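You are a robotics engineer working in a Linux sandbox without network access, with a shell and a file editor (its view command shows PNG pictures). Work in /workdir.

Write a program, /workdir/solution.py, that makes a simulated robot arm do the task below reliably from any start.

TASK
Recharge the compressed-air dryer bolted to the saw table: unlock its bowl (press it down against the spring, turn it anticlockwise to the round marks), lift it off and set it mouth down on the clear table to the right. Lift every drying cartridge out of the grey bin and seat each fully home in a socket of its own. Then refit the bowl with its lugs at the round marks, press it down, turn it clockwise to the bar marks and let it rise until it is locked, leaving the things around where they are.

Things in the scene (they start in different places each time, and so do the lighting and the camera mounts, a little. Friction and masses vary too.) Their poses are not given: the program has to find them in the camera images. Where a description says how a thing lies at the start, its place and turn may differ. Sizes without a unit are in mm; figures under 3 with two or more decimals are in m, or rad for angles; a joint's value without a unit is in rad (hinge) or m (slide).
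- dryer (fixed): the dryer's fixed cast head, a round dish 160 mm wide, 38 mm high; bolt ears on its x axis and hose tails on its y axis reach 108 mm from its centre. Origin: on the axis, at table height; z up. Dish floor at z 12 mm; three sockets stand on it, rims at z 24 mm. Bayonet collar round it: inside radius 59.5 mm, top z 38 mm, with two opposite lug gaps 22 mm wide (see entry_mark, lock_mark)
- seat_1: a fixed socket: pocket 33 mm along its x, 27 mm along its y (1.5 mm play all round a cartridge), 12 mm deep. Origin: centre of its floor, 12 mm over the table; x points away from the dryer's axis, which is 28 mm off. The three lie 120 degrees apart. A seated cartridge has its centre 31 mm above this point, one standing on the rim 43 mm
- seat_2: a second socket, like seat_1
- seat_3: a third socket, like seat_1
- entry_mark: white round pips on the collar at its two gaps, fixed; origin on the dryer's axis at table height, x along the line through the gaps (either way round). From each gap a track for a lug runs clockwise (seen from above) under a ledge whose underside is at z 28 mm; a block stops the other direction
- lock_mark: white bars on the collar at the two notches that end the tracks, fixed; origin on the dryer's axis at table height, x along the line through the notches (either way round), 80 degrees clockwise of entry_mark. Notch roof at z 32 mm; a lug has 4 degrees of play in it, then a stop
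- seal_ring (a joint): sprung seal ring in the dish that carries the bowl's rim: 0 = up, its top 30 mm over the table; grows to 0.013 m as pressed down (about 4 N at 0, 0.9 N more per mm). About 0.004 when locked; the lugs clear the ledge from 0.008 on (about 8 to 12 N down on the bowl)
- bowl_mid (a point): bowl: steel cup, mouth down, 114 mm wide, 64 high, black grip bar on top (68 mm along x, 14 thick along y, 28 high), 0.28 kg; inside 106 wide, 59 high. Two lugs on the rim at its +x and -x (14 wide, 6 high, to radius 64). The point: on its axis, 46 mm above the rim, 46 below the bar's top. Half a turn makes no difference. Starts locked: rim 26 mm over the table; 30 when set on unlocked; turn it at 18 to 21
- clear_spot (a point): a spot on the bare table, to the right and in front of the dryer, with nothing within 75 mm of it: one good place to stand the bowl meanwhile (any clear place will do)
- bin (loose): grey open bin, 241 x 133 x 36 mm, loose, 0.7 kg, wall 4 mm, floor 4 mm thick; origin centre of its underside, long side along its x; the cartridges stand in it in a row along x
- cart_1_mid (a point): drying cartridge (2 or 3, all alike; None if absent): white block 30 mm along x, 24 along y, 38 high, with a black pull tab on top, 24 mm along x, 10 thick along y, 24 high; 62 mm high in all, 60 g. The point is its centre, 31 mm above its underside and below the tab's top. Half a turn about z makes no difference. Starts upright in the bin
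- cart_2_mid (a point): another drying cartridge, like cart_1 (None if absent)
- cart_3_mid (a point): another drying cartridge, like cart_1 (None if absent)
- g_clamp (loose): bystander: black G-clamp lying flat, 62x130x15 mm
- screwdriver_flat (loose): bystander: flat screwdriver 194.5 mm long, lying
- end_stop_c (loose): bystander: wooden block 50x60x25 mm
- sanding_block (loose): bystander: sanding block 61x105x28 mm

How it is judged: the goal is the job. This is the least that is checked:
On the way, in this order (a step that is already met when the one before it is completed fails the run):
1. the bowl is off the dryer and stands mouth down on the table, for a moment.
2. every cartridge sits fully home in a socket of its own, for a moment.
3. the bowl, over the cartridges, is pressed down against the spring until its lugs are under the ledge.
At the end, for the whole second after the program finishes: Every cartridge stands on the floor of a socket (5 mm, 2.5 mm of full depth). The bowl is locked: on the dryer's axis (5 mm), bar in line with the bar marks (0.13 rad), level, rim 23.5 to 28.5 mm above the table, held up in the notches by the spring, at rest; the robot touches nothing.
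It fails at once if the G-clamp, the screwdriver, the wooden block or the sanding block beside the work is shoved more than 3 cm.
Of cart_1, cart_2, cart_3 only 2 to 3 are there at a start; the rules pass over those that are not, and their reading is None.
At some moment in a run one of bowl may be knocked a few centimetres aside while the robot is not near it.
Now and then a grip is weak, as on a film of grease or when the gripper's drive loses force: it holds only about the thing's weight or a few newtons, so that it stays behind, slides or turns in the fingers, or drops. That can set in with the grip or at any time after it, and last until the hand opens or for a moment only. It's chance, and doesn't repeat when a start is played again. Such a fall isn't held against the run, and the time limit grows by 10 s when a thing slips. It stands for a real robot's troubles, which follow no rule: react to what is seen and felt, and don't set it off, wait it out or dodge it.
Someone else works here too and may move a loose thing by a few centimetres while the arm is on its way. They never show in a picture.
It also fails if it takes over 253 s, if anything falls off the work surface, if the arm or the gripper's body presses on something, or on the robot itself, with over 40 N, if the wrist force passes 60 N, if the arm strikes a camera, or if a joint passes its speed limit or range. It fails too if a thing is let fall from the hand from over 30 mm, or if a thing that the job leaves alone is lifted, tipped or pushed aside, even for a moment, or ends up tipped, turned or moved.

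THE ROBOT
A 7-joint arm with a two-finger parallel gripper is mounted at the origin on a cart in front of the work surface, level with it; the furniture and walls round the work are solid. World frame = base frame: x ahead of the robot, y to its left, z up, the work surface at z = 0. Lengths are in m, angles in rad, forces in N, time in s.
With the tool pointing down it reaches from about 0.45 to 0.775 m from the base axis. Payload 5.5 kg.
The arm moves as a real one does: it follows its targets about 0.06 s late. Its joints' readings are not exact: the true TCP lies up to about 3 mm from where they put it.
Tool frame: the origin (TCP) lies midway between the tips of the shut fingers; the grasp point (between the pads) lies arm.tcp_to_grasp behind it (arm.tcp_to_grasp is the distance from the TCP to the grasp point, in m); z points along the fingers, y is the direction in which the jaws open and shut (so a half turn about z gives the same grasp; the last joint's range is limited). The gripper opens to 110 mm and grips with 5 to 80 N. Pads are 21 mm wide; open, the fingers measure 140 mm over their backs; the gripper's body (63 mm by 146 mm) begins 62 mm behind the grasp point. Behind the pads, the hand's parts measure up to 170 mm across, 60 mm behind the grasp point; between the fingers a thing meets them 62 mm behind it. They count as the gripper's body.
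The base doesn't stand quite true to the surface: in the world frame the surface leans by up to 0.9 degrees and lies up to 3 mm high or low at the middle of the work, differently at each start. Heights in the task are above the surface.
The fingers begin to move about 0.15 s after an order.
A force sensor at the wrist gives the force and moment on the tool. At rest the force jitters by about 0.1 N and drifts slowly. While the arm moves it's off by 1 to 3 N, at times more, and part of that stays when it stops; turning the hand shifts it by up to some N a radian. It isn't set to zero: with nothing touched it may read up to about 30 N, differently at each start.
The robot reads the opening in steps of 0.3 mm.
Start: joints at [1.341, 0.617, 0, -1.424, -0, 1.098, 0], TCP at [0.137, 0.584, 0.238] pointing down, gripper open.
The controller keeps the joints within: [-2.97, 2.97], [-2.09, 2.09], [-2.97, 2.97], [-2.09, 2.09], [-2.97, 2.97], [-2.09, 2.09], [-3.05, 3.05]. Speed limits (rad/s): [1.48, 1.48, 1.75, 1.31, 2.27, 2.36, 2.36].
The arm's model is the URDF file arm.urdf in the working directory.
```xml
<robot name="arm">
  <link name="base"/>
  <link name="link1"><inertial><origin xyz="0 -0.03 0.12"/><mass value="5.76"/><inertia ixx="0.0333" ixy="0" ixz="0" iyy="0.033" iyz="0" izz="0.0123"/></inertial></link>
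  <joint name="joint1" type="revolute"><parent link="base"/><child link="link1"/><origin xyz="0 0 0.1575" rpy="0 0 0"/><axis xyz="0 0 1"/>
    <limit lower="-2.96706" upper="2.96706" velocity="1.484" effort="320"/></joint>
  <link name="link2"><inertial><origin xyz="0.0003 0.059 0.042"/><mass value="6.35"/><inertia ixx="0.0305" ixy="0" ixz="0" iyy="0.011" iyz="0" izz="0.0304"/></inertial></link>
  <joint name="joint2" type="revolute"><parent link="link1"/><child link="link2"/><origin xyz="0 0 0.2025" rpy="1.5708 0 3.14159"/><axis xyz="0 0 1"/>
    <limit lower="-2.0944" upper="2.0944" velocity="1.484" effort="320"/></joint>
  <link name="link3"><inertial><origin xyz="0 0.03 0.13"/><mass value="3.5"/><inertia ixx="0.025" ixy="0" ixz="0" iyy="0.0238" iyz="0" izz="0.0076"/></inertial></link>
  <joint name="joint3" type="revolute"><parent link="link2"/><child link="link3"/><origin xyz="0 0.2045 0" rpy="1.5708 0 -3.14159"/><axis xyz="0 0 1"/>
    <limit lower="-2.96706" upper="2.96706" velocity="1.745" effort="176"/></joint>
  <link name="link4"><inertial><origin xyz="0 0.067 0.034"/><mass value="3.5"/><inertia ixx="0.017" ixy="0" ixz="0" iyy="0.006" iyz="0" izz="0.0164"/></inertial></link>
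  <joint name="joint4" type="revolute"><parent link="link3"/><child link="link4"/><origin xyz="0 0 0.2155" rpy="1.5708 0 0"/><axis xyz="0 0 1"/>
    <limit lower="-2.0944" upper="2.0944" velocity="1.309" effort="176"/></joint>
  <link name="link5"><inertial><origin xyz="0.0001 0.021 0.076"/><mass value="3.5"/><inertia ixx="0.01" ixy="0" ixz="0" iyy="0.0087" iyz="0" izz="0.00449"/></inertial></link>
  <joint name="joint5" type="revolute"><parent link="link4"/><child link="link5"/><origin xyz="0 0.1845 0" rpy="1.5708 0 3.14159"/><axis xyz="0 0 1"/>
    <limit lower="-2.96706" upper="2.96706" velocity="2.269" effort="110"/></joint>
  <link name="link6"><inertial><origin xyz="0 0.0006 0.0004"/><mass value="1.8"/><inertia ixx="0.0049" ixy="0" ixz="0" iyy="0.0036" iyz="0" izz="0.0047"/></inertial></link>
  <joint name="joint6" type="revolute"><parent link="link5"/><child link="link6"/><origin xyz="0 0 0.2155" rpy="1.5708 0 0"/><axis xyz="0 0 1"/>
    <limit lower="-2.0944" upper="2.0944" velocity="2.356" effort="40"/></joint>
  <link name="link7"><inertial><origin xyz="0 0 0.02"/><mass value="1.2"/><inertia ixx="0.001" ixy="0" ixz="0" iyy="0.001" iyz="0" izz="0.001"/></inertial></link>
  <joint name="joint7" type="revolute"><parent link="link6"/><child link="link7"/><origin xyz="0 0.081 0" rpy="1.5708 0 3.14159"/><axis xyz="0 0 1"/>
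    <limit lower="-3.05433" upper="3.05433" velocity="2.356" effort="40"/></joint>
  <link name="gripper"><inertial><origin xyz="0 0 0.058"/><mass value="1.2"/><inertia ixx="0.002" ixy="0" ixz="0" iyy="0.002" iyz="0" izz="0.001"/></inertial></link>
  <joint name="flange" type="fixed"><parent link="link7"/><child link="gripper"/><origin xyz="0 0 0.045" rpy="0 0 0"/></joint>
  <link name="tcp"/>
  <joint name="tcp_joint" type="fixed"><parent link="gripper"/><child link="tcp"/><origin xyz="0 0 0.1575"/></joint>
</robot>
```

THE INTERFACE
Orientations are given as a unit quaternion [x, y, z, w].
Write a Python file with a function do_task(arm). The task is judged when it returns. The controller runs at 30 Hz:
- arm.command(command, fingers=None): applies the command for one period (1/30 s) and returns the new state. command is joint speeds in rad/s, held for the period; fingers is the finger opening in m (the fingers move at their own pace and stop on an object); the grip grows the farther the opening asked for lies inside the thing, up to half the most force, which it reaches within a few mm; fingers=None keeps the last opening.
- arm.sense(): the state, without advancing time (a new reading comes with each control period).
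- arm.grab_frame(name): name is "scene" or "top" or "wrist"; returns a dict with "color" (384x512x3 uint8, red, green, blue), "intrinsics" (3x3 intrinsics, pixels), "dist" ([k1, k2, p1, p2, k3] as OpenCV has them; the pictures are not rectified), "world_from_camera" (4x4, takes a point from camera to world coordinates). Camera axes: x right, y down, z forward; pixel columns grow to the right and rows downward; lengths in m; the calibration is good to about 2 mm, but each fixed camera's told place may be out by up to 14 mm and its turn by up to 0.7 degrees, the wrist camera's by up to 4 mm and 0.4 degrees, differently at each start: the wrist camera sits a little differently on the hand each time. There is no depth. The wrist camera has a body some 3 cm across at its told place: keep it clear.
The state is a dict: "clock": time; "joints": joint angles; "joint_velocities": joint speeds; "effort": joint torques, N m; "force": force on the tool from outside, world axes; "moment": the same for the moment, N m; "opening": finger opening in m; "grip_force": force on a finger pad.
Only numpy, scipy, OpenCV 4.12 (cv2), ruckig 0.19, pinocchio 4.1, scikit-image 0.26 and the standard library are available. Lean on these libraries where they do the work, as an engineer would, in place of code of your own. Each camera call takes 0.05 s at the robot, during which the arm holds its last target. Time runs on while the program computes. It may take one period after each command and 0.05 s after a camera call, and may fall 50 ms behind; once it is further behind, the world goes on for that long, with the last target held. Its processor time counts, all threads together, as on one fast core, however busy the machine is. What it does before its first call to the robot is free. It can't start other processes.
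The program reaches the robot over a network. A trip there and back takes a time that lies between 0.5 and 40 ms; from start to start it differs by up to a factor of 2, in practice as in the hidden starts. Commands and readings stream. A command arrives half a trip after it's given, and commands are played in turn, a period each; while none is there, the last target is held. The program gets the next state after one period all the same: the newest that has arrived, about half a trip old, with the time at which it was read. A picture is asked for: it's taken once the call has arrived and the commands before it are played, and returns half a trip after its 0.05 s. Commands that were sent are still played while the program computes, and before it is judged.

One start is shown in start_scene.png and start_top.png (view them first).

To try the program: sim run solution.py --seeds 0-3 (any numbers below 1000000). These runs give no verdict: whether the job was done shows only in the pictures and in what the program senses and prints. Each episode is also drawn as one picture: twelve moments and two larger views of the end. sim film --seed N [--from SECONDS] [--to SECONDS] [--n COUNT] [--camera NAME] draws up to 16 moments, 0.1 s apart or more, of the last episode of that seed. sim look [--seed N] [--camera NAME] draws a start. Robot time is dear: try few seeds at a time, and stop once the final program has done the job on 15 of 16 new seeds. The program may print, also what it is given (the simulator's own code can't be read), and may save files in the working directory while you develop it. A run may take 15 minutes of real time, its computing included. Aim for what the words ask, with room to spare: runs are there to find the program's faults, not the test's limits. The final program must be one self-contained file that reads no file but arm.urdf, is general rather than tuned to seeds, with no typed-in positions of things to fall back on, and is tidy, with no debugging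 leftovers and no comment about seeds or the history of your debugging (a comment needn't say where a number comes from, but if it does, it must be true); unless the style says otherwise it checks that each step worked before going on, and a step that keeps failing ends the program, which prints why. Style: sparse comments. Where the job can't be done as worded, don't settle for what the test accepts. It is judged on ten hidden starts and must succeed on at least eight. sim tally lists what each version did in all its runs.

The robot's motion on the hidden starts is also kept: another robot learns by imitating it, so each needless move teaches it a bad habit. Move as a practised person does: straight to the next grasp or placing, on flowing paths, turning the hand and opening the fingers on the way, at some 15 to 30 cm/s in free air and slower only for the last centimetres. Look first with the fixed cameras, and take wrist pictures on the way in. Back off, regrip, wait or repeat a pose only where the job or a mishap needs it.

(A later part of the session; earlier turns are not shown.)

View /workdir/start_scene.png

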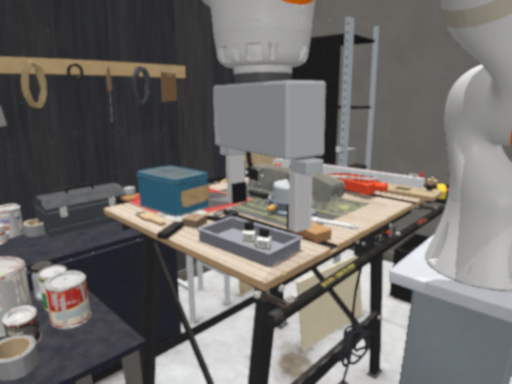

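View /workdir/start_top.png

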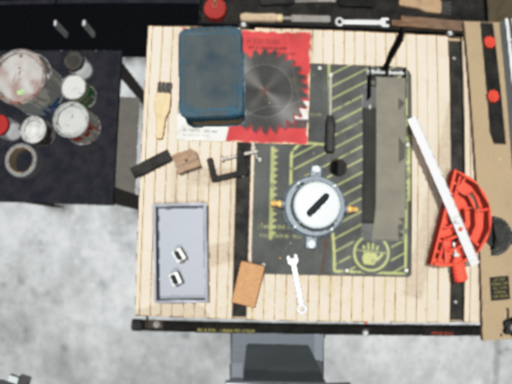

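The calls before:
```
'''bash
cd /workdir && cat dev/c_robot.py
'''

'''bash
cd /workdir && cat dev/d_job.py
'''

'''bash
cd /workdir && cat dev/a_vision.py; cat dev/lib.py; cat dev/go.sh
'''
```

```text


# ---------------------------------------------------------------- motion

FAST = 0.28
SENSOR_HEIGHT = 0.18  # the force sensor above the fingertips
TCP_TO_HAND = np.diag([-1.0, 1.0, -1.0, 1.0])


class Blocked(Mishap):
    """The hand met something."""


class Loosened(Mishap):
    """The grip has just weakened, so the thing may have slid."""


class Stroke:
    """A jerk-limited move, straight unless that would pass too near the arm's base.

    Strokes that overlap in time add up to a rounded path.
    """

    def __init__(self, start, end, speed):
        self.change = change = end - start
        self.time, self.bow = 0.0, np.zeros(6)
        share = -start[:2] @ change[:2] / max(change[:2] @ change[:2], 1e-9)
        if 0.2 < share < 0.8:
            nearest = (start + share * change)[:2]
            self.bow[:2] = nearest * max(0.45 / np.linalg.norm(nearest) - 1, 0)
        sizes = np.array([np.linalg.norm(change[:3]), abs(change[3]), np.linalg.norm(change[4:])]) + 1e-6
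        plan = ruckig.InputParameter(1)
        plan.current_position, plan.target_position = [0.0], [1.0]
        plan.max_velocity = [min((speed, 1.3, 0.7) / sizes)]
        plan.max_acceleration = [min((min(8 * speed, 0.9), 4.0, 2.0) / sizes)]
        plan.max_jerk = [7 * plan.max_acceleration[0]]
        self.profile = ruckig.Trajectory(1)
        ruckig.Ruckig(1).calculate(plan, self.profile)

    def done_by(self, later):
        share = self.profile.at_time(min(self.time + later, self.profile.duration))[0][0]
        return self.change * share + self.bow * 4 * share * (1 - share)

    @property
    def time_left(self):
        return self.profile.duration - self.time


class Robot:
    """Streams joint speeds, and watches the wrist force and the grip at every step."""

    def __init__(self, arm):
        self.arm = arm
        self.model = pin.buildModelFromUrdf("arm.urdf")
        self.data = self.model.createData()
        self.tcp = self.model.getFrameId("tcp")
        self.state = arm.sense()
        self.joints = np.array(self.state["joints"])
        self.origin = numbers(self.hand)
        self.strokes = []
        self.fingers = None
        self.held_width = None
        self.loosened = self.wary = False
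        self.wrenches = deque([self.wrench], maxlen=9)
        self.jolt_limit = np.inf
        self.last_call = time.process_time()

    def forward(self, joints):
        pin.framesForwardKinematics(self.model, self.data, joints)
        return self.data.oMf[self.tcp].homogeneous @ TCP_TO_HAND

    def inverse(self, T, joints):
        for _ in range(3):
            now = self.forward(joints)
            error = np.r_[T[:3, 3] - now[:3, 3], pin.log3(T[:3, :3] @ now[:3, :3].T)]
            J = pin.computeFrameJacobian(self.model, self.data, joints, self.tcp, pin.LOCAL_WORLD_ALIGNED)
            J[:, 2] = 0  # the elbow stays up
            joints = joints + np.linalg.lstsq(J, error, rcond=1e-3)[0]
        return joints

    def can_reach(self, *poses):
        """Whether straight moves through these poses keep clear of joint limits and a straight wrist."""
        joints, path = self.joints, [numbers(T) for T in (self.goal, *poses)]
        for start, end in itertools.pairwise(path):
            for point in np.linspace(start, end, 9)[1:]:
                joints = self.inverse(pose(*point), joints)
                if np.any(abs(joints) > self.model.upperPositionLimit - 0.03) or min(-joints[3], joints[5]) < 0.25:
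                    return False
        return True

    @property
    def hand(self):
        return self.forward(np.array(self.state["joints"]))

    @property
    def goal(self):
        return pose(*(self.origin + sum(stroke.change for stroke in self.strokes)))

    @property
    def wrench(self):
        return np.r_[self.state["force"], self.state["moment"]]

    @property
    def grip_is_weak(self):
        return self.state["grip_force"] < 32

    def target(self, later=0.0):
        return self.origin + sum(stroke.done_by(later) for stroke in self.strokes)

    def send(self, step=DT):
        """Advance the strokes by step, or by less if a joint would be too fast."""
        most = 0.85 * self.model.velocityLimit * DT
        joints = self.inverse(pose(*self.target(step)), self.joints)
        if np.any(abs(joints) > self.model.upperPositionLimit - 0.01):
            raise Failure("the next pose is out of the arm's reach")
        change = joints - self.joints
        excess = max(abs(change) / most)
        if excess > 1:
            step, change = step / excess, change / excess
        for stroke in self.strokes:
            stroke.time += step
        self.origin = self.origin + sum(s.change for s in self.strokes if s.time_left <= 0)
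        self.strokes = [s for s in self.strokes if s.time_left > 0]
        self.joints += change
        self.state = self.arm.command(change / DT, self.fingers)
        self.last_call = time.process_time()

    def tick(self):
        self.send()
        jolt = np.linalg.norm((self.wrench - np.median(self.wrenches, axis=0))[:3])
        self.wrenches.append(self.wrench)
        if jolt > self.jolt_limit:
            self.stop()
            raise Blocked("the hand met something")
        if self.held_width is None:
            return
        if abs(self.state["opening"] - self.held_width) > 0.0015:
            self.brake()
            if self.state["grip_force"] < 0.5:
                self.held_width = None
                raise Mishap("it slipped out of the fingers")
            self.held_width = self.state["opening"]
            raise Mishap("it turned in the fingers")
        if self.grip_is_weak and not self.loosened:
            self.loosened = True
            if self.wary:
                self.stop()
                raise Loosened("the grip weakened")

    def stop(self):
        """Hold the hand where it is; as it lags its target, this also eases any contact."""
        self.origin, self.strokes, self.jolt_limit = numbers(self.hand), [], np.inf
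        self.send()

    def brake(self):
        for share in np.linspace(1, 0, 9)[1:-1]:
            self.send(DT * share)
        self.origin, self.strokes = self.target(), []

    def run_on(self, periods):
        for _ in range(periods):
            self.tick()

    def pace(self):
        """Keep the arm moving in the midst of a computation."""
        if time.process_time() - self.last_call > 0.02:
            self.tick()

    def move(self, T, speed=FAST, lead=0.0, jolt=15.0, wary=False):
        """Go to T and return lead seconds before arriving, so that the next move blends in.

        A sudden force above jolt stops the move, and so does a weakening grip if it is wary.
        """
        self.strokes.append(Stroke(numbers(self.goal), numbers(T), speed))
        if self.jolt_limit == np.inf:
            self.wrenches = deque([self.wrench], maxlen=9)
        self.jolt_limit, self.wary = jolt, wary
        try:
            self.finish(lead)
        finally:
            self.wary = False

    def finish(self, lead=0.0):
        while any(stroke.time_left > lead for stroke in self.strokes):
            self.tick()

    def touch(self, T, speed, lead=0.0, jolt=4.0):
        """Go gently towards T; tell whether something stopped the hand."""
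        try:
            self.move(T, speed, lead, jolt)
        except Blocked:
            return True
        return False

    def way_off(self, below):
        """After a touch, this far below the fingertips: the level direction that leads off the obstacle.

        A rounded edge pushes that way. A flat one gives a moment that shows on which side it lies.
        """
        before = np.median(self.wrenches, axis=0)
        self.run_on(5)
        force, moment = np.split(self.wrench - before, 2)
        moment = moment - np.cross([0, 0, -SENSOR_HEIGHT - below], force)
        push = np.array([moment[1], -moment[0]]) if np.linalg.norm(moment[:2]) > 0.12 else force[:2]
        return push / np.linalg.norm(push)

    def work_fingers(self, opening, until):
        self.fingers, self.held_width, self.jolt_limit = opening, None, np.inf
        for _ in range(30):
            self.tick()
            if until(self.state):
                break

    def grip(self, width):
        self.work_fingers(max(width - 0.008, 0), lambda state: state["opening"] < width + 0.0005)
        self.run_on(2)
        if abs(self.state["opening"] - width) > 0.0012:
            raise Mishap("the fingers did not close on it properly")
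        self.held_width, self.loosened = width, False

    def release(self, opening):
        self.work_fingers(opening, lambda state: state["opening"] > opening - 0.004)

    def picture(self, name):
        frame = self.arm.grab_frame(name)
        self.state = self.arm.sense()
        self.last_call = time.process_time()
        return frame
```

```text


# ---------------------------------------------------------------- picking up what has fallen

# A hold is the hand's pose in the cartridge's frame. One that stands lets it be set down upright.
Hold = namedtuple("Hold", "hand width stands cost")
Option = namedtuple("Option", "cost hand width choice")
STEEPEST = 1.0  # the most the hand leans
SLACK = 0.01  # added to the width of a hold


def cartridge_holds():
    """Ways to take a cartridge: upright by its tab (at no cost), across tab or block, or end to end."""
    flat, edgewise, endwise = pose(), pose(yaw=np.pi / 2), pose(tilt_x=np.pi / 2)
    grips = [(0.052, flat, 0.010), (0.052, edgewise, 0.024), (0.031, endwise, 0.062)]
    grips += [(z, jaws, width) for z in (0.01, 0.019, 0.028) for jaws, width in ((flat, 0.024), (edgewise, 0.03))]
    holds = [Hold(pose(z=CARTRIDGE.shoulder + CARTRIDGE.gap, yaw=turn), CARTRIDGE.width, True, 0)
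             for turn in (0, np.pi)]
    for (z, jaws, width), lean, turn, depth in itertools.product(
            grips, np.radians(np.arange(5, 360, 10)), (0, np.pi), (0.008, 0.002, -0.004)):
        hand = pose(z=z) @ jaws @ pose(tilt_y=lean) @ pose(z=-depth, yaw=turn)
        slant, camera_above = lean_of(hand), hand[2, 0] > 0
        if (z > 0.05 and depth > 0 and slant < 1.6) or (z < 0.05 and slant > 0.7):
            stands = z > 0.025 and slant < (STEEPEST if camera_above else 0.65)
            cost = 10 + 2 * slant if stands else 25 + 60 * abs(z - 0.022)
            holds.append(Hold(hand, width, stands, cost - 400 * depth))
    return holds


HOLDS = cartridge_holds()
MIDDLE = pose(z=CARTRIDGE.top / 2)
STANDING = [pose()]
LYING = [pose(z=half) @ pose(yaw=spin, tilt_y=np.pi / 2) @ inv(MIDDLE)
         for spin, half in zip(np.arange(4) * np.pi / 2, (0.015, 0.012) * 2)]


def ways_to_take(cartridge, holds):
    hands = [(cartridge @ hold.hand, hold) for hold in holds]
    return [Option(hold.cost + 3 * lean_of(hand) + abs(yaw_of(hand)), hand, hold.width, hold)
            for hand, hold in hands if lean_of(hand) < STEEPEST]


def ways_to_put(crate, held, width, rests):
    options = []
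    for rest in (rest for rest in rests if lean_of(rest @ inv(held)) < STEEPEST + 0.03):
        for x, y, yaw in itertools.product(np.arange(-3, 4) * 0.025, (-0.025, 0, 0.025), np.arange(12) * np.pi / 6):
            place = crate @ pose(x, y, BIN_FLOOR, yaw) @ rest
            hand = place @ inv(held)
            if np.linalg.norm(place[:2, 3]) > 0.46:
                options.append(Option(3 * lean_of(hand) + abs(yaw_of(hand)) + 20 * np.hypot(x, y), hand, width, place))
    return options


def hand_points(opening):
    """Points on the fingers, and on the gripper's body and the camera."""
    y = opening / MM / 2 + np.array([0, 7.5, 15])
    return (box((-11, -4, 4, 11), np.r_[y, -y], np.arange(0, 72, 7)),
            np.vstack([box(np.linspace(-32, 32, 5), np.linspace(-85, 85, 18), (72,)),
                       box((55, 75, 95), (-25, -9, 9, 25), (117, 150))]))


def headroom(points, dryer, crate, cartridges):
    """How far the lowest of the points is above the table and the things on it."""
    x, y, z = apply(inv(dryer), points).T
    radius, x, y = np.hypot(x, y), abs(x), abs(y)
    ground = np.select([radius < 0.048, radius < 0.058, radius < 0.082, (x < 0.014) & (y < 0.11),
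                        (x < 0.11) & (y < 0.016)], [0.024, 0.03, 0.039, 0.032, 0.02], 0)
    rooms = [z - ground]
    x, y, z = apply(inv(crate), points).T
    outside = np.maximum(abs(x) - 0.117, abs(y) - 0.063)
    rooms.append(z - np.select([abs(outside) < 0.006, outside < 0], [0.036, BIN_FLOOR], -1))
    for T in cartridges:
        x, y, z = apply(inv(T), points).T
        rooms.append(z - np.select([(abs(x) < 0.015) & (abs(y) < 0.008), (abs(x) < 0.018) & (abs(y) < 0.015)],
                                   [0.062, 0.038], -1))
    return np.min(rooms)


# ---------------------------------------------------------------- the job

NOW = np.inf  # as a lead: start the move and return at once
OPEN = 0.026  # added to a grip's width
BOTTOMED, PRESSED, LOCKED, CARRIED = 0.017, 0.019, 0.026, 0.1  # heights of the bowl's rim
MID_REACH = pose(0.6)  # the first search covers the arm's reach around this
TRIES = 7


class Job:
    def __init__(self, arm):
        self.robot = Robot(arm)
        self.told_mount = self.mount = None  # the wrist camera on the hand
        self.top_shift = np.eye(4)  # the top camera's error
        self.dryer = self.bowl = self.spot = self.clear = None
        self.waiting, self.fallen, self.seated, self.free_sockets = [], [], [], []
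        self.bin_place = self.bin_top = self.approach_view = None
        self.expected = None  # where the thing being worked on should stand
        self.astray = False  # whether it may instead lie anyhow near there
        self.held = None  # its pose in the hand's frame
        self.attempt = 0

    # ---- seeing

    def top_view(self):
        frame = self.robot.picture("top")
        return View(frame, self.top_shift @ frame["world_from_camera"])

    def wrist_view(self):
        frame = self.robot.picture("wrist")
        hand = frame["world_from_camera"] @ inv(self.told_mount)
        return View(frame, hand @ self.mount, placed(hand, hand_shape(self.robot.state["opening"])))

    def fit(self, views, parts, guess, spread, **options):
        return fit(views, parts, guess, np.array(spread), self.robot.pace, **options)

    def ranked(self, view, parts, guesses):
        def score(T):
            self.robot.pace()
            return -likeness(view, parts, T)
        return sorted(guesses, key=score)

    def level(self, x, y, height, yaw):
        """The pose that stands square on the table's plane, this high above it."""
        normal, centre = self.dryer[:3, 2], self.dryer[:3, 3]
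        z = centre[2] - normal[:2] @ (np.array([x, y]) - centre[:2]) / normal[2]
        return pose(x, y, z + height, yaw, *numbers(self.dryer)[4:])

    def height(self, T):
        return (inv(self.dryer) @ T)[2, 3]

    def calibrate(self, frame, opening):
        """Find how the wrist camera really sits, from the finger pads in its picture."""
        view, shape = View(frame, self.told_mount), pads(opening)
        shifts = np.arange(-4, 5, 2) * MM
        guess = self.ranked(view, shape, [pose(x, y) for x in shifts for y in shifts])[0]
        found = self.fit([view], shape, guess, [0.003] * 3 + [0.004] * 3,
                         reaches=(8, 5, 3, 2), frame=pose(*self.told_mount[:3, 3]))
        if found.support < 0.6:
            raise Failure("the wrist camera does not show the finger pads")
        self.mount = inv(found.pose) @ self.told_mount

    def locate(self, view, thing, near, height_spread):
        """The upright thing nearest to where it is expected, or None."""
        spread = [0.006, 0.006, height_spread, 0.15, 0.002, 0.002]
        for guess in sorted(find_grips(view, thing, near, 0.07), key=lambda T: apart(T, near))[:3] + [near]:
            best = Fit(guess, 0)
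            for turn in (0, -0.25, 0.25):
                found = self.fit([view], thing.shape, guess @ pose(yaw=turn), spread, reaches=(9, 6, 4, 2))
                best = max(best, found, key=lambda found: found.support)
                if best.support > 0.8:
                    break
            if best.support > 0.58:
                return facing(best.pose, yaw_of(near))
        return None

    def measure_dryer(self, view, spread):
        guess = self.ranked(view, MARKS, [self.dryer @ pose(yaw=turn) for turn in np.arange(-2, 3) * spread[3]])[0]
        found = self.fit([view], MARKS, guess, spread)
        if found.support < 0.5:
            return False
        self.dryer = found.pose
        return True

    def measure_hold(self, view, thing):
        """Update where the thing sits in the fingers, in which it may have slid or swung."""
        hand = view.camera @ inv(self.mount)
        pivot = hand @ pose(z=0.01)
        slid, self.robot.loosened = self.robot.loosened, self.robot.grip_is_weak
        spread = [0.0015, 0.0002, 0.001, 0.003, 0.003, 0.008]
        fits = [] if slid else [self.fit([view], thing.shape, hand @ self.held, spread, frame=pivot)]
        if slid or fits[0].support < 0.65:
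            slides = np.arange(0.002, thing.top - thing.shoulder - 0.002, 0.0025) + thing.shoulder
            guesses = [pivot @ pose(tilt_y=swing) @ pose(self.held[0, 3], 0, -0.01 - slide)
                       for slide in slides for swing in np.arange(-6, 7) * 0.07]
            spread = [0.003, 0.0002, 0.003, 0.003, 0.003, 0.06]
            fits += [self.fit([view], thing.shape, guess, spread, frame=pivot)
                     for guess in self.ranked(view, thing.shape, guesses)[:3]]
        found = max(fits, key=lambda found: found.support)
        if found.support < 0.5:
            raise Mishap("it sits askew in the fingers")
        self.held = inv(hand) @ found.pose

    def fit_stray(self, views, thing, guesses, others):
        """Fits from the guesses, best first, that are neither in the table nor one of the others."""
        middle, fits = pose(z=thing.top / 2), []
        for guess in guesses:
            found = self.fit(views, thing.shape, guess, [0.01, 0.01, 0.015, 0.25, 0.25, 0.25],
                             reaches=(9, 6, 4, 2), frame=pose(*(guess @ middle)[:3, 3]))
            lowest = apply(inv(self.dryer) @ found.pose, thing.shape[1].points)[:, 2].min()
            if (-0.012 < lowest < 0.15 and all(apart(found.pose @ middle, T) > 0.018 for T in others)
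                    and views[-1].shows_dark_grip(thing, found.pose)):
                fits.append(found)
            if len(fits) >= 10 and max(found.support for found in fits) > 0.7:
                break
        return sorted(fits, key=lambda found: -found.support)

    def find_stray(self, thing):
        """Look for a thing near where it was lost: first from high up, then from close by."""
        robot = self.robot
        others = [] if thing is BOWL else self.waiting + self.fallen + self.seated

        def look(hand):
            robot.move(hand, lead=0.05)
            view = self.wrist_view()
            for T in others:
                view.block(placed(T, thing.shape))
            return view

        robot.fingers = 0.08
        self.rise(0.1, lead=0.2)
        ring = [0.1 * np.array([np.sin(a), -np.cos(a)]) for a in np.arange(6) * np.pi / 3]
        for shift in [(0, 0), *ring, (0, 0)]:
            near = self.level(*self.expected[:2, 3] + shift, 0, yaw_of(robot.goal))
            vantage = near @ pose(-0.045, 0, thing.top + 0.105)
            if not robot.can_reach(vantage):
                continue
            far = look(vantage)
            guesses = [T for T in stray_guesses(far, thing, near, 0.09, robot.pace) if far.shows_dark_grip(thing, T)]
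            fits = self.fit_stray([far], thing, guesses, others)
            if not fits or fits[0].support < 0.55:
                continue
            centre = fits[0].pose @ pose(z=thing.top / 2)
            above = self.level(*centre[:2, 3], max(self.height(centre) + thing.top / 2 + 0.04, 0.1), yaw_of(near))
            close = look(above @ pose(-0.012))
            for rough in self.fit_stray([far, close], thing, [found.pose for found in fits[:6]], others)[:1]:
                found = self.fit([close], thing.shape, rough.pose, [0.003, 0.003, 0.001, 0.03, 0.03, 0.03],
                                 frame=pose(*centre[:3, 3]))
                if found.support > 0.6:
                    return found.pose
        raise Failure(f"the {thing.name} is nowhere to be seen")

    def find_bin(self):
        """The bin's pose, from the latest pictures of it by the top and the wrist camera."""
        rough = bin_from_above(self.bin_top, self.bin_place)
        fits = [self.fit([self.approach_view], BIN, rough @ pose(x, y), [0.003, 0.003, 0.0005, 0.02, 0.001, 0.001])
                for x, y in itertools.product((-0.005, 0, 0.005), repeat=2)]
        return max(fits, key=lambda found: found.support).pose

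    # ---- moving

    def swoop(self, over, under):
        """Fly to one pose, round the corner towards one below it, and take a picture on the way."""
        self.robot.move(over, lead=0.35)
        self.robot.move(under, speed=0.08, lead=NOW)
        self.robot.run_on(7)
        return self.wrist_view()

    def rise(self, height, lead):
        """Take the fingertips straight up to this height."""
        goal = self.robot.goal
        if self.height(goal) < height:
            self.robot.move(pose(*self.dryer[:3, 2] * (height - self.height(goal))) @ goal, lead=lead)

    def approach(self, thing, height_spread):
        """Come down over the expected thing and return its pose."""
        guess = self.expected
        self.robot.fingers = thing.width + OPEN
        self.approach_view = self.swoop(guess @ pose(z=thing.top + 0.055), guess @ pose(z=thing.top + 0.016))
        found = self.locate(self.approach_view, thing, guess, height_spread)
        if found is not None and apart(found, guess) > 0.03:
            self.expected = found
            self.robot.move(found @ pose(z=thing.top + 0.02), lead=0.12)
            self.approach_view = self.wrist_view()
            found = self.locate(self.approach_view, thing, found, height_spread)
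        if found is None:
            self.astray = True
            raise Mishap("it is not where it was")
        return found

    def grasp(self, thing, T):
        """Take the thing at T by its grip."""
        robot = self.robot
        self.expected, self.held = T, pose(z=-thing.shoulder - thing.gap)
        robot.fingers = thing.width + OPEN
        if apart(robot.goal, T) > 0.007 or abs(yaw_of(robot.goal) - yaw_of(T)) > 0.2:
            robot.move(T @ pose(z=thing.top + 0.014), lead=0.22)
        robot.move(T @ inv(self.held), speed=0.1, lead=0.1, jolt=8)
        robot.grip(thing.width)

    def hand_over(self, place, height):
        """The hand's pose that has the held thing this high over place."""
        return place @ pose(z=height) @ inv(self.held)

    def held_above(self, place):
        return (inv(place) @ self.robot.goal @ self.held)[2, 3]

    def carry(self, thing, place, travel, near):
        """Lift the held thing, fly it over place and bring it down until it is near above that."""
        robot = self.robot
        over = self.hand_over(place, travel)
        self.rise(self.height(over), lead=0.4)
        robot.move(over, lead=0.35)
        view = self.swoop(over, over if robot.loosened else self.hand_over(place, max(near + 0.035, travel - 0.04)))
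        for _ in range(3):
            self.measure_hold(view, thing)
            if robot.grip_is_weak or not robot.loosened:  # else it has slid again since the picture
                with contextlib.suppress(Loosened):
                    aligned = self.hand_over(place, self.held_above(place))
                    if apart(robot.goal, aligned) > 0.004:
                        robot.move(aligned, lead=0.1, wary=True)
< truncated lines 300-306 >
...low its mouth."""
        robot, near = self.robot, mouth + 0.004
        self.carry(thing, self.dryer @ place, travel, near)
        view = self.wrist_view()  # the arm's own errors have shifted the aim on the way down
        view.block(placed(view.camera @ inv(self.mount) @ self.held, thing.shape))
        view.block(part for T in self.seated for part in placed(T, CARTRIDGE.shape))
        self.measure_dryer(view, [0.001, 0.001, 0.0001, 0.003, 0.003, 0.003])
        for lead in (NOW, 0, 0):
            robot.move(self.hand_over(self.dryer @ place, near), lead=lead)
            caught = robot.touch(self.hand_over(self.dryer @ place, mouth - depth), 0.013, lead=0.15, jolt=4.5)
            if not caught or robot.loosened or self.held_above(self.dryer @ place) < mouth - 0.004:
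                return
            self.dryer = pose(*0.001 * robot.way_off(-self.held[2, 3])) @ self.dryer
        raise Mishap("it does not go in")

    def set_down(self, place):
        """Lower the held thing the last millimetres on to place, and let go."""
        robot = self.robot
        if not robot.touch(self.hand_over(place, -0.025), 0.008) and not robot.loosened:
            raise Mishap("it did not meet the table")
        robot.release(robot.held_width + 0.014)

    # ---- the bowl

    def in_collar(self, bowl):
        return apart(bowl, self.dryer) < 0.005 and self.height(bowl) < 0.034 and lean_of(bowl) < 0.06

    def on_dryer(self, rim, turn):
        return self.dryer @ pose(z=rim, yaw=turn)

    def move_bowl(self, rim, turn, **options):
        self.robot.move(self.on_dryer(rim, turn) @ inv(self.held), **options)

    def find_bowl(self):
        found = self.find_stray(BOWL) if self.astray else self.approach(BOWL, 0.003)
        if lean_of(found) > 0.75:
            raise Failure("the bowl has fallen on its side")
        self.bowl = facing(found, yaw_of(self.dryer) if self.in_collar(found) else yaw_of(self.robot.goal))

    def draw_clear(self):
        """A knock may have left the bowl under something that overhangs: slide it out before lifting."""
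        ways = self.clear - self.bowl[:2, 3]
        way = ways[np.linalg.norm(ways, axis=1).argmin()]
        if self.height(self.bowl) < 0.008 and 0.008 < np.linalg.norm(way) < 0.06:
            self.robot.move(pose(*way, 0.012) @ self.robot.goal, speed=0.1, lead=0.2, jolt=8)

    def press_and_turn(self, turn):
        robot = self.robot
        start = yaw_of(inv(self.dryer) @ robot.goal)
        if not robot.loosened:
            with contextlib.suppress(Loosened):
                self.move_bowl(PRESSED, start, speed=0.025, lead=0.1, jolt=12, wary=True)
        if robot.loosened:  # it may have slid, so feel for the end of the spring's travel
            robot.touch(robot.goal @ pose(z=-0.03), 0.008, jolt=7)
            self.held[2, 3] = BOTTOMED - self.height(robot.goal)
            self.move_bowl(PRESSED, start, speed=0.02, jolt=np.inf)
        self.move_bowl(PRESSED, turn, lead=0.05, jolt=12)

    def park_bowl(self):
        place = self.level(*self.spot, 0, yaw_of(self.robot.goal))
        self.carry(BOWL, place, CARRIED, 0.005)
        self.set_down(place)
        self.bowl = self.expected = place

    def remove_bowl(self):
        if self.attempt:
            self.find_bowl()
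        if np.linalg.norm(self.bowl[:2, 3] - self.spot) > 0.03 or lean_of(self.bowl) > 0.04:
            self.grasp(BOWL, self.bowl)
            if self.in_collar(self.bowl) and abs(yaw_of(self.bowl) - yaw_of(self.dryer) - ENTRY) > 0.06:
                self.press_and_turn(ENTRY)
                self.move_bowl(0.025, ENTRY, speed=0.012, lead=0.15, jolt=6)
            self.park_bowl()
            if self.robot.loosened:
                raise Mishap("it may have slid as it was set down")

    def refit_bowl(self):
        robot = self.robot
        self.find_bowl()
        self.grasp(BOWL, self.bowl)
        if not self.in_collar(self.bowl):
            self.draw_clear()
            self.insert(BOWL, pose(yaw=ENTRY), CARRIED, mouth=0.038, depth=0.004)
        self.press_and_turn(LOCK)
        robot.touch(self.on_dryer(LOCKED - 0.0015, LOCK) @ inv(self.held), 0.012, lead=0.05, jolt=6)
        robot.release(BOWL.width + 0.014)
        self.rise(LOCKED + BOWL.top + 0.04, lead=0)
        bowl = self.locate(self.wrist_view(), BOWL, self.on_dryer(LOCKED, LOCK), 0.004)
        error = None if bowl is None else numbers(inv(self.on_dryer(LOCKED, LOCK)) @ bowl)
        if error is None or np.any(abs(error[:4]) > (0.004, 0.004, 0.0022, 0.09)):
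            raise Mishap("it has not locked")

    # ---- the cartridges

    def take_stock(self):
        """While the hand draws back from a placing, see from above what is left to do."""
        top = self.top_view()
        self.rise(self.height(self.robot.goal) + 0.046, lead=NOW)
        if not self.seated:
            self.free_sockets = find_sockets(top, self.dryer)
        found = cartridges_from_above(top, self.bin_place, 0.17, self.dryer)
        if len(self.waiting) <= len(found) <= len(self.free_sockets) - len(self.fallen):
            self.waiting = found
        if self.waiting or self.fallen:
            self.bin_top = top
        elif (bowl := bowl_from_above(top, self.bowl, 0.09)) is not None:
            self.bowl = bowl
        self.robot.finish(0.28)

    def socket_of(self, cartridge):
        for socket in self.free_sockets:
            error = numbers(inv(self.dryer @ socket) @ cartridge)
            error[3] = half_wrap(error[3])
            if np.all(abs(error) < (0.003, 0.003, 0.006, 0.15, 0.08, 0.08)):
                return socket
        return None

    def count_seated(self, socket):
        self.free_sockets = [other for other in self.free_sockets if other is not socket]
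        self.seated.append(self.dryer @ socket)

    def workable(self, options, crate, margin=0.0015):
        """The options, cheapest first, whose hand pose is within reach and clear of everything."""
        for option in sorted(options, key=lambda option: option.cost):
            hand = option.hand
            fingers, body = (apply(hand, points) for points in hand_points(option.width + SLACK))
            sweep = np.vstack([fingers, body, body + 0.02 * hand[:3, 2]])
            if (apply(inv(self.dryer), body)[:, 2].min() > 0.03
                    and headroom(sweep, self.dryer, crate, self.waiting + self.seated) > margin
                    and self.robot.can_reach(pose(z=0.07) @ hand, hand, hand @ pose(z=0.055))):
                yield option

    def places_in_bin(self, crate, held, width, rests):
        options = [option for option in ways_to_put(crate, held, width, rests)
                   if all(apart(option.choice @ MIDDLE, T @ MIDDLE) > 0.055 for T in self.waiting + self.fallen)]
        return (option.choice for option in self.workable(options, crate))

    def put_in_bin(self, crate):
        """Stand the held cartridge in the bin, or else lay it there so that it can be stood up next."""
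        robot = self.robot
        self.rise(0.14, lead=0.05)
        place = next(self.places_in_bin(crate, self.held, robot.held_width, STANDING), None)
        if place is None:
            places = list(itertools.islice(self.places_in_bin(crate, self.held, robot.held_width, LYING), 30))
            if not places:
                raise Failure("there is no room in the bin to put a cartridge down")
            righting = [hold for hold in HOLDS if hold.stands]
            place = next((T for T in places if any(self.workable(ways_to_take(T, righting), crate, 0.005))), places[0])
        hand = place @ inv(self.held)
        robot.move(pose(z=0.07) @ hand, lead=0.3)
        robot.move(pose(z=0.025 if robot.loosened else 0.008) @ hand, speed=0.1, lead=0.12, jolt=8)
        robot.touch(pose(z=-0.012) @ hand, 0.01)
        robot.release(robot.held_width + SLACK)
        robot.move(robot.goal @ pose(z=0.055), speed=0.15, lead=0.2)
        self.astray = lean_of(place) > 1
        self.expected = place @ MIDDLE if self.astray else facing(place, 0)

    def pick_up_stray(self, cartridge):
        """Take a fallen cartridge by its tab if it stands; else take it anyhow and right it in the bin."""
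        robot, crate = self.robot, self.find_bin()
        self.expected = cartridge @ MIDDLE
        options = ways_to_take(cartridge, HOLDS)
        margins = (0.0015, -0.002, -0.006, -0.012)  # where it is tight the fingers feel their way
        option = next(itertools.chain(*(self.workable(options, crate, margin) for margin in margins)), None)
        if option is None:
            raise Failure("the fingers cannot get at a fallen cartridge")
        hand, by_tab = option.hand, option.choice.cost == 0
        robot.fingers = option.width + SLACK
        robot.move(pose(z=0.015) @ hand @ pose(z=0.055), lead=0.2)
        robot.move(hand @ pose(z=0.04), speed=0.1, lead=0.15)
        robot.move(hand @ pose(z=0.025), speed=0.05, lead=0.15, jolt=5)
        robot.touch(hand, 0.012, jolt=5)
        self.held = pose(z=-CARTRIDGE.shoulder - CARTRIDGE.gap) if by_tab else inv(robot.goal) @ cartridge
        robot.grip(option.width)
        robot.move(pose(z=0.012) @ robot.goal, speed=0.03, lead=0.15, jolt=10)
        if not by_tab:
            self.put_in_bin(crate)

    def take_cartridge(self):
        """Take the cartridge by its tab; False if it has fallen into a socket or is left for later."""
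        for _ in range(5):
            if not self.astray:
                self.grasp(CARTRIDGE, self.approach(CARTRIDGE, 0.0012))
                return True
            cartridge = self.find_stray(CARTRIDGE)
            if (socket := self.socket_of(cartridge)) is not None:
                self.count_seated(socket)
                return False
            if self.waiting and lean_of(cartridge) > 0.5 and apart(cartridge @ MIDDLE, self.dryer) > 0.09:
                self.fallen.append(cartridge)  # righting it is easier once the bin is empty
                return False
            self.pick_up_stray(cartridge)
            if self.robot.held_width is not None:
                return True
        raise Mishap("it will not stand up")

    def seat_cartridge(self):
        robot = self.robot
        if not self.take_cartridge():
            return
        yaw = yaw_of(robot.goal) / 2
        socket = min(self.free_sockets, key=lambda T: abs(half_wrap(yaw_of(self.dryer @ T) - yaw)))
        place = facing(socket, yaw - yaw_of(self.dryer))
        self.insert(CARTRIDGE, place, travel=0.086, mouth=0.012, depth=0.0085)
        seat = self.dryer @ place
        if robot.strokes:  # nothing has stopped it yet
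            robot.touch(self.hand_over(seat, -0.004), 0.007)
        robot.release(CARTRIDGE.width + 0.014)
        found = self.fit([self.wrist_view()], CARTRIDGE.shape, seat, [0.001, 0.001, 0.001, 0.04, 0.005, 0.005])
        if found.support < 0.6 or self.socket_of(found.pose) is None:
            raise Mishap("it is not fully home")
        self.count_seated(socket)

    # ---- the whole

    def survey(self):
        """Look from above, fly to the bowl and measure the dryer on the way down."""
        robot = self.robot
        top, frame = self.top_view(), robot.picture("wrist")
        self.told_mount, opening = inv(robot.hand) @ frame["world_from_camera"], robot.state["opening"]
        bowl = bowl_from_above(top, MID_REACH @ pose(z=LOCKED), 0.3)
        if bowl is None:
            raise Failure("the bowl is not to be seen")
        self.expected = bowl = facing(bowl, LOCK)
        robot.fingers = BOWL.width + OPEN
        robot.move(bowl @ pose(z=BOWL.top + 0.055), lead=NOW)
        self.calibrate(frame, opening)
        cartridges = cartridges_from_above(top, MID_REACH @ pose(z=BIN_FLOOR), 0.45, bowl)
        if not cartridges:
            raise Failure("no cartridge is to be seen")
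        robot.pace()
        clear, spot = clear_places(top, bowl @ pose(z=-LOCKED))

        self.bowl = self.approach(BOWL, 0.004)
        self.dryer = self.bowl @ pose(z=-LOCKED, yaw=-LOCK)
        self.approach_view.block(placed(self.bowl, [CUP]))
        if not self.measure_dryer(self.approach_view, [0.002, 0.002, 0.001, 0.035, 0.007, 0.007]):
            raise Failure("the marks on the dryer are not to be seen")
        self.bowl = self.level(*self.bowl[:2, 3], LOCKED, yaw_of(self.bowl))
        shift = (self.bowl - bowl)[:2, 3]
        self.top_shift, self.clear, self.spot = pose(*shift), clear + shift, spot + shift
        self.waiting = [self.level(*T[:2, 3] + shift, BIN_FLOOR, yaw_of(T)) for T in cartridges]
        self.bin_place = self.level(*np.mean(self.waiting, axis=0)[:2, 3], BIN_FLOOR, 0)

    def free_hand(self, thing):
        """After a mishap: put down what is still held, open the fingers and back away."""
        robot = self.robot
        if robot.held_width is not None:
            robot.loosened = True
            robot.run_on(8)
            if thing is CARTRIDGE:
                self.put_in_bin(self.find_bin())
                return
            if not self.in_collar(robot.goal @ self.held):
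                self.park_bowl()
        if apart(robot.goal, self.expected) > 0.025 or self.attempt > 2:
            self.expected, self.astray = robot.goal, True
        self.expected = self.level(*self.expected[:2, 3], self.height(self.expected), yaw_of(robot.goal))
        robot.release(max(robot.state["opening"], thing.width) + 0.012)
        self.rise(thing.top + 0.05, lead=0.2)

    def persist(self, step, thing, expected, astray=False):
        self.expected, self.astray = expected, astray
        for attempt in range(TRIES):
            self.attempt = attempt
            try:
                if attempt:
                    self.free_hand(thing)
                return step()
            except Mishap as mishap:
                print(f"{self.robot.state['clock']:.1f} s, {thing.name}: {mishap}")
        raise Failure(f"{TRIES} tries with the {thing.name} went wrong")

    def run(self):
        self.survey()
        self.persist(self.remove_bowl, BOWL, self.bowl)
        self.take_stock()
        while self.waiting or self.fallen:
            seated = len(self.seated)
            if self.waiting:
                self.waiting.sort(key=lambda T: apart(T, self.dryer))
                self.persist(self.seat_cartridge, CARTRIDGE, facing(self.waiting.pop(0), 0))
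            else:
                self.persist(self.seat_cartridge, CARTRIDGE, self.fallen.pop(0) @ MIDDLE, astray=True)
            if len(self.seated) > seated:
                self.take_stock()
        if len(self.seated) < 2:
            raise Failure("only one cartridge was to be found")
        self.persist(self.refit_bowl, BOWL, facing(self.bowl, yaw_of(self.dryer) + ENTRY))


def do_task(arm):
    job = Job(arm)
    try:
        job.run()
        print(f"Done: {len(job.seated)} cartridges seated and the bowl locked.")
    except (Failure, Mishap) as reason:
        print(f"Stopped: {reason}.")
```

```text
"""Recharge the air dryer: bowl off, cartridges into their sockets, bowl back on and locked.

The top camera finds things roughly. On the way in, the wrist camera measures them by fitting their
outlines to the picture. Force and grip are watched throughout, and what slips is picked up again.

A pose is a 4x4 matrix, or six numbers: x, y, z, yaw and a tilt about the x and y axes.
The hand's frame lies at the fingertips with z up and x towards the wrist camera.
The bowl's and a cartridge's frames lie in the middle of their undersides.
"""
import contextlib
import itertools
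import time
from collections import deque, namedtuple

import cv2
import numpy as np
import pinocchio as pin
import ruckig
from scipy.optimize import least_squares

cv2.setNumThreads(1)

MM = 1e-3
DT = 1 / 30
ENTRY, LOCK = np.radians(40), np.radians(-40)  # the marks, from the dryer's bolt ears


class Mishap(Exception):
    """A step went wrong and may be tried again."""


class Failure(Exception):
    """The job cannot go on."""


# ---------------------------------------------------------------- geometry

def pose(x=0.0, y=0.0, z=0.0, yaw=0.0, tilt_x=0.0, tilt_y=0.0):
    T = np.eye(4)
    T[:3, :3] = pin.exp3(np.array([tilt_x, tilt_y, 0.0])) @ pin.exp3(np.array([0.0, 0.0, yaw]))
    T[:3, 3] = x, y, z
    return T


def numbers(T):
    axis = np.array([-T[1, 2], T[0, 2], 0.0])
    tilt = axis * np.arccos(np.clip(T[2, 2], -1, 1)) / max(np.linalg.norm(axis), 1e-12)
    R = pin.exp3(-tilt) @ T[:3, :3]
    return np.r_[T[:3, 3], np.arctan2(R[1, 0], R[0, 0]), tilt[:2]]


def inv(T):
    return np.linalg.inv(T)


def apply(T, points):
    return points @ T[:3, :3].T + T[:3, 3]


def yaw_of(T):
    return numbers(T)[3]


def lean_of(T):
    return np.arccos(np.clip(T[2, 2], -1, 1))


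def half_wrap(angle):
    return (angle + np.pi / 2) % np.pi - np.pi / 2


def facing(T, yaw):
    """T or its half turn, whichever points nearer to yaw."""
    return T if np.cos(yaw_of(T) - yaw) >= 0 else T @ pose(yaw=np.pi)


def apart(A, B):
    return np.linalg.norm(A[:2, 3] - B[:2, 3])


# ---------------------------------------------------------------- shapes, given in mm

# A part is a convex body. It is darker (DARK) or lighter (LIGHT) than what lies around it, or
# either. A solid part hides those listed after it; one with a face shows only from that side.
Part = namedtuple("Part", "points shade solid face", defaults=(False, None))
DARK, LIGHT, EITHER = 1, -1, 0


def box(xs, ys, zs):
    return np.array(list(itertools.product(xs, ys, zs))) * MM


def disc(radius, z, x=0.0, corners=24):
    a = np.arange(corners) * 2 * np.pi / corners
    return np.c_[x + radius * np.cos(a), radius * np.sin(a), np.full(corners, z)] * MM


def rounded_box(half_x, half_y, z0, z1, radius):
    bulge = np.array([d for d in itertools.product((0, 1), repeat=3) if any(d)], float)
    bulge *= radius / np.linalg.norm(bulge, axis=1, keepdims=True)
    corner = bulge + np.array([half_x, half_y, (z1 - z0) / 2]) - radius
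    corners = [corner * signs for signs in itertools.product((1, -1), repeat=3)]
    return (np.vstack(corners) + [0, 0, (z0 + z1) / 2]) * MM


def placed(T, parts):
    return [part._replace(points=apply(T, part.points)) for part in parts]


def pads(opening):
    y = opening / MM / 2 - 0.2
    return [Part(box((-10.5, 10.5), (s * y, s * (y + 3)), (0, 26.5)), DARK) for s in (1, -1)]


def hand_shape(opening):
    y = opening / MM / 2 - 0.2
    fingers = [box((-11, 11), (s * y, s * (y + 16)), (0, 75)) for s in (1, -1)]
    return [Part(p, None, True) for p in fingers + [box((-25, 25), (-85, 85), (74, 75))]]


BAR = Part(np.vstack([rounded_box(33.8, 6.9, 64.8, 92.4, 4.8), rounded_box(25.6, 8, 71, 92.4, 5.5)]), DARK, True)
DOME = Part(np.vstack([disc(56.2, 57, corners=48), disc(52.2, 64, corners=48)]), EITHER)
CUP = Part(np.vstack([DOME.points, disc(56.7, 0.4, corners=48)]), EITHER, True)
TAB = Part(rounded_box(12.1, 5.05, 37.8, 61.9, 3.2), DARK, True)
BLOCK = Part(rounded_box(14.8, 11.6, 0.7, 37.3, 2.1), EITHER)
BAND = ([Part(box((14.6 * s,), (-12, 12), (12.7, 16.2)), DARK, face=(s, 0, 0)) for s in (1, -1)]
        + [Part(box((-15, 15), (11.6 * s,), (12.7, 16.2)), DARK, face=(0, s, 0)) for s in (1, -1)])
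VENTS = [Part(box((x - 1.4, x + 1.4), (12 * s,), (19, 33)), DARK, face=(0, s, 0))
         for x in (-9, -3, 3, 9) for s in (1, -1)]
MARKS = [part for turn in (0, np.pi) for part in (
    placed(pose(yaw=turn + ENTRY), [Part(disc(3.2, 38.7, x=69), LIGHT)])
    + placed(pose(yaw=turn + LOCK), [Part(box((65.9, 74.2), (-2.1, 2.1), (38.7,)), LIGHT)])
    + placed(pose(yaw=turn), [Part(disc(9.1, 12.1, x=92.9), LIGHT)]))]
BIN = [Part(box((-120.5, 120.5), (-66.5, 66.5), (36,)), EITHER),
       Part(box((-113, 113), (-59, 59), (36,)), EITHER)]
BIN_FLOOR = 0.004
SOCKETS = [pose(yaw=k * 2 * np.pi / 3) @ pose(0.028, 0, 0.012) for k in range(3)]

# The grip (bar or tab) is length by width and rises from shoulder to top. The fingertips
# take it a gap above the shoulder. Leans are those in which the thing may come to rest.
Thing = namedtuple("Thing", "name shape length width shoulder top gap leans")
BOWL = Thing("bowl", [BAR, DOME, CUP], 0.068, 0.014, 0.064, 0.092, 0.0018, (0.25, 0.5))
CARTRIDGE = Thing("cartridge", [TAB, BLOCK] + BAND + VENTS, 0.024, 0.010, 0.038, 0.062, 0.005, (0.5, 1.05, 1.57, 1.95))


# ---------------------------------------------------------------- vision

Outline = namedtuple("Outline", "points normals edges strength")
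Plan = namedtuple("Plan", "colour seen to_world")
Fit = namedtuple("Fit", "pose support")
LINEAR_LIGHT = ((np.arange(256) / 255) ** 2.2 * 1000).astype(np.float32)


class View:
    """A rectified picture, the camera's pose, and the shapes known to block its sight."""

    def __init__(self, frame, camera, blockers=()):
        self.K = np.asarray(frame["intrinsics"], float)
        self.colour = cv2.undistort(frame["color"], self.K, np.asarray(frame["dist"], float))
        self.light = cv2.LUT(self.colour, LINEAR_LIGHT)
        self.camera = camera
        self.hidden = np.pad(np.zeros(np.array(self.light.shape[:2]) - 10, np.uint8), 5, constant_values=1)
        self.block(blockers)

    def block(self, parts):
        for part in parts:
            self._cover(self.hidden, self.project(part.points))

    @staticmethod
    def _cover(mask, pixels):
        hull = cv2.convexHull(np.rint(pixels).astype(np.int32))
        cv2.fillConvexPoly(mask, hull, 1)
        cv2.polylines(mask, [hull], True, 1, 3)

    def project(self, points):
        p = (points - self.camera[:3, 3]) @ self.camera[:3, :3] @ self.K.T
        return p[:, :2] / np.maximum(p[:, 2:], 0.01)

    def colours(self, points):
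        return cv2.remap(self.colour, self.project(points)[None].astype(np.float32), None, cv2.INTER_LINEAR)[0]

    def shows_dark_grip(self, thing, T):
        """Whether the thing at T would be in sight, with its grip much darker than its body."""
        grip, body = (np.zeros_like(self.hidden) for _ in range(2))
        for mask, part in zip((grip, body), thing.shape):
            hull = cv2.convexHull(self.project(apply(T, part.points)).astype(np.int32))
            cv2.fillConvexPoly(mask, hull, 1)
        dark, light = (self.colour[mask > self.hidden, 2] for mask in (grip, body > grip))
        return (len(dark) > 50 and len(light) > 0.3 * cv2.contourArea(hull)
                and np.percentile(dark, 35) < 0.55 * np.median(light))

    def plan(self, T, half_x, half_y, step):
        """The picture as it falls on the xy plane of T."""
        to_world = T @ np.array([[step, 0, -half_x], [0, step, -half_y], [0, 0, 0], [0, 0, 1]])
        to_image = self.K @ (inv(self.camera) @ to_world)[:3]
        size = int(2 * half_x / step), int(2 * half_y / step)
        flags = cv2.INTER_LINEAR | cv2.WARP_INVERSE_MAP
        colour = cv2.warpPerspective(self.colour, to_image, size, flags=flags)
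        hidden = cv2.warpPerspective(self.hidden, to_image, size, flags=flags, borderValue=1)
        return Plan(colour, hidden == 0, lambda pixels: pixels @ to_world[:3, :2].T + to_world[:3, 2])

    def in_sight(self, parts, T):
        eye = (self.camera[:3, 3] - T[:3, 3]) @ T[:3, :3]
        eye /= np.linalg.norm(eye)
        return [part for part in parts if part.face is None or eye @ part.face > 0.25]

    def outline(self, parts, T, reach):
        """Points on the visible outlines of a shape at T, each with the best edge within reach."""
        hidden = self.hidden.copy()
        rows = [np.zeros((0, 8))]
        for part in self.in_sight(parts, T):
            pixels = self.project(apply(T, part.points))
            if part.shade is not None:
                hull = cv2.convexHull(pixels.astype(np.float32), returnPoints=False)[:, 0]
                hull = np.r_[hull, hull[0]]
                sides = np.diff(pixels[hull], axis=0)
                lengths = np.hypot(*sides.T) + 1e-9
                run = np.r_[0, np.cumsum(lengths)]
                at = np.linspace(0, run[-1], int(np.clip(run[-1] / 2.5, 12, 100)) * 2 + 1)[1::2]
                side = np.searchsorted(run, at) - 1
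                share = ((at - run[side]) / lengths[side])[:, None]
                points = part.points[hull[side]] * (1 - share) + part.points[hull[side + 1]] * share
                normals = sides[side, ::-1] * (1, -1) / lengths[side, None]
                uv = self.project(apply(T, points))
                u, v = np.clip(np.rint(uv), 0, np.array(hidden.shape[::-1]) - 1).astype(int).T
                rows.append(np.c_[points, normals, uv, np.full(len(at), part.shade)][hidden[v, u] == 0])
            if part.solid:
                self._cover(hidden, pixels)
        points, normals, uv, shade = np.split(np.vstack(rows), [3, 5, 7], axis=1)
        if not len(points):
            return Outline(points, normals, uv, np.zeros(0))

        t = np.arange(-reach - 1, reach + 1.1, 0.5)
        probes = (uv[:, None] + normals[:, None] * t[:, None]).astype(np.float32)
        along = (normals[:, None, ::-1] * (0.8, -0.8)).astype(np.float32)
        profile = sum(cv2.remap(self.light, probes + k * along, None, cv2.INTER_LINEAR) for k in (-1, 0, 1)) / 3
        step, third = profile[:, 2:] - profile[:, :-2], np.full(3, 1 / 3, np.float32)
        step = np.where(shade == EITHER, np.sqrt(step ** 2 @ third), step @ third * shade)
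        before, peak, after = step[:, :-2], step[:, 1:-1], step[:, 2:]
        contrast = peak / (profile[:, 2:-2] @ third + 10) * (peak >= before) * (peak >= after)
        nearness = np.exp(-(t[2:-2] / reach) ** 2)
        best = np.arange(len(points)), (np.minimum(contrast, 0.5) * nearness).argmax(axis=1)
        bend = np.minimum((before - 2 * peak + after)[best], -1e-3)
        offset = t[2:-2][best[1]] + np.clip(0.25 * (before - after)[best] / bend, -0.25, 0.25)
        return Outline(points, normals, uv + normals * offset[:, None], contrast[best])


def fit(views, parts, guess, spread, pace, reaches=(5, 3, 2), frame=None):
    """Fit a shape's outlines to the edges in the views.

    spread is the guess's uncertainty in six numbers, taken in frame (default: at the guess).
    pace is called often, to keep the arm moving. Support is the share of outline confirmed.
    """
    frame = pose(*guess[:3, 3]) if frame is None else frame
    local = inv(frame) @ guess

    def moved(u):
        return frame @ pose(*(u * spread)) @ local

    def misfit(u):
        pace()
        T = moved(u)
        gaps = [((view.project(apply(T, o.points)) - o.edges) * o.normals).sum(axis=1)
                for view, o in zip(views, found)]
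        return np.concatenate(gaps + [0.6 * u])

    u = np.zeros(6)
    for reach in reaches:
        outlines = [view.outline(parts, moved(u), reach) for view in views]
        found = [Outline(*(column[o.strength > 0.08] for column in o)) for o in outlines]
        result = least_squares(misfit, u, loss=lambda z: robust_loss(z, len(u)), f_scale=reach / 4,
                               ftol=1e-3, x_scale="jac", max_nfev=8)
        u = result.x
    visible = sum(len(o.points) for o in outlines)
    return Fit(moved(u), np.sum(abs(result.fun[:-6]) < 1) / max(visible, 20))


def robust_loss(z, plain):
    """Cauchy loss on the edge residuals; the last ones, the prior's, stay quadratic."""
    rho = np.array([np.log1p(z), 1 / (1 + z), np.zeros_like(z)])
    rho[0, -plain:], rho[1, -plain:] = z[-plain:], 1
    return rho


def likeness(view, parts, T, reach=3):
    strength = view.outline(parts, T, reach).strength
    return np.clip(strength, 0, 0.4).sum() / 0.4 / max(len(strength), 20)
import pickle,sys,os
os.environ['OMP_NUM_THREADS']='1'
exec(''.join(open('dev/%s.py'%n).read() for n in ('a_vision','b_find','c_robot','d_job')))
np.set_printoptions(precision=1,suppress=True,linewidth=200)
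def load(seed): return pickle.load(open('data/run%s.pkl'%seed,'rb'))
def views_of(F,f):
    V=[]
    for i,cam,h in f['views']:
        v=View(F[i],cam); v.hidden=np.unpackbits(h).reshape(384,512); V.append(v)
    return V
def draw(v,parts,T,size=480,label='',pad=15):
    parts=[Part(*p) for p in parts]; uv=v.project(apply(T,np.vstack([p.points for p in parts])))
    lo,hi=np.clip(uv.min(0),0,512),np.clip(uv.max(0),0,512); c=(lo+hi)/2; w=max(hi-lo)+2*pad; k=size/w; o=c-w/2
    im=cv2.warpAffine((255*(v.colour[...,::-1]/255.)**.8).astype('u1'),np.array([[k,0,-o[0]*k],[0,k,-o[1]*k]]),(size,size),flags=cv2.INTER_CUBIC)
    ol=v.outline(parts,T,2)
    for p,e,s in zip(v.project(apply(T,ol.points)),ol.edges,ol.strength):
        cv2.circle(im,tuple(((p-o)*k*16).astype(int).tolist()),20,(0,255,0),-1,cv2.LINE_AA,4)
        if s>.08: cv2.circle(im,tuple(((e-o)*k*16).astype(int).tolist()),14,(0,0,255),-1,cv2.LINE_AA,4)
    cv2.putText(im,label,(3,14),0,.5,(255,255,0),1); return im
def sheet(ims,n=4):
    while len(ims)%n: ims.append(ims[0]*0)
    cv2.imwrite('pics/m.png',np.vstack([np.hstack(ims[i:i+n]) for i in range(0,len(ims),n)]))
#!/bin/bash
# usage: go.sh seeds [extra.py]
cd /workdir
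cat dev/a_vision.py dev/b_find.py dev/c_robot.py dev/d_job.py > dev/cand.py
cat dev/cand.py dev/z_rec.py $2 > dev/_run.py
sim run dev/_run.py --seeds $1 > dev/o.txt 2>&1
python3 - <<'P'
import re,os
t=open('dev/o.txt').read()
for blk in re.split(r'(?m)^(?=seed \d+: )',t):
    m=re.match(r'seed (\d+)',blk); k=re.search(r'id (\d+)',blk)
    if m and k and os.path.exists('data/r_%s.pkl'%k[1]): os.rename('data/r_%s.pkl'%k[1],'data/run%s.pkl'%m[1])
P
if [ -z "$Q" ]; then cat dev/o.txt; else grep -v -E ' #[0-9]+ | id [0-9]|printed:' dev/o.txt; fi
```

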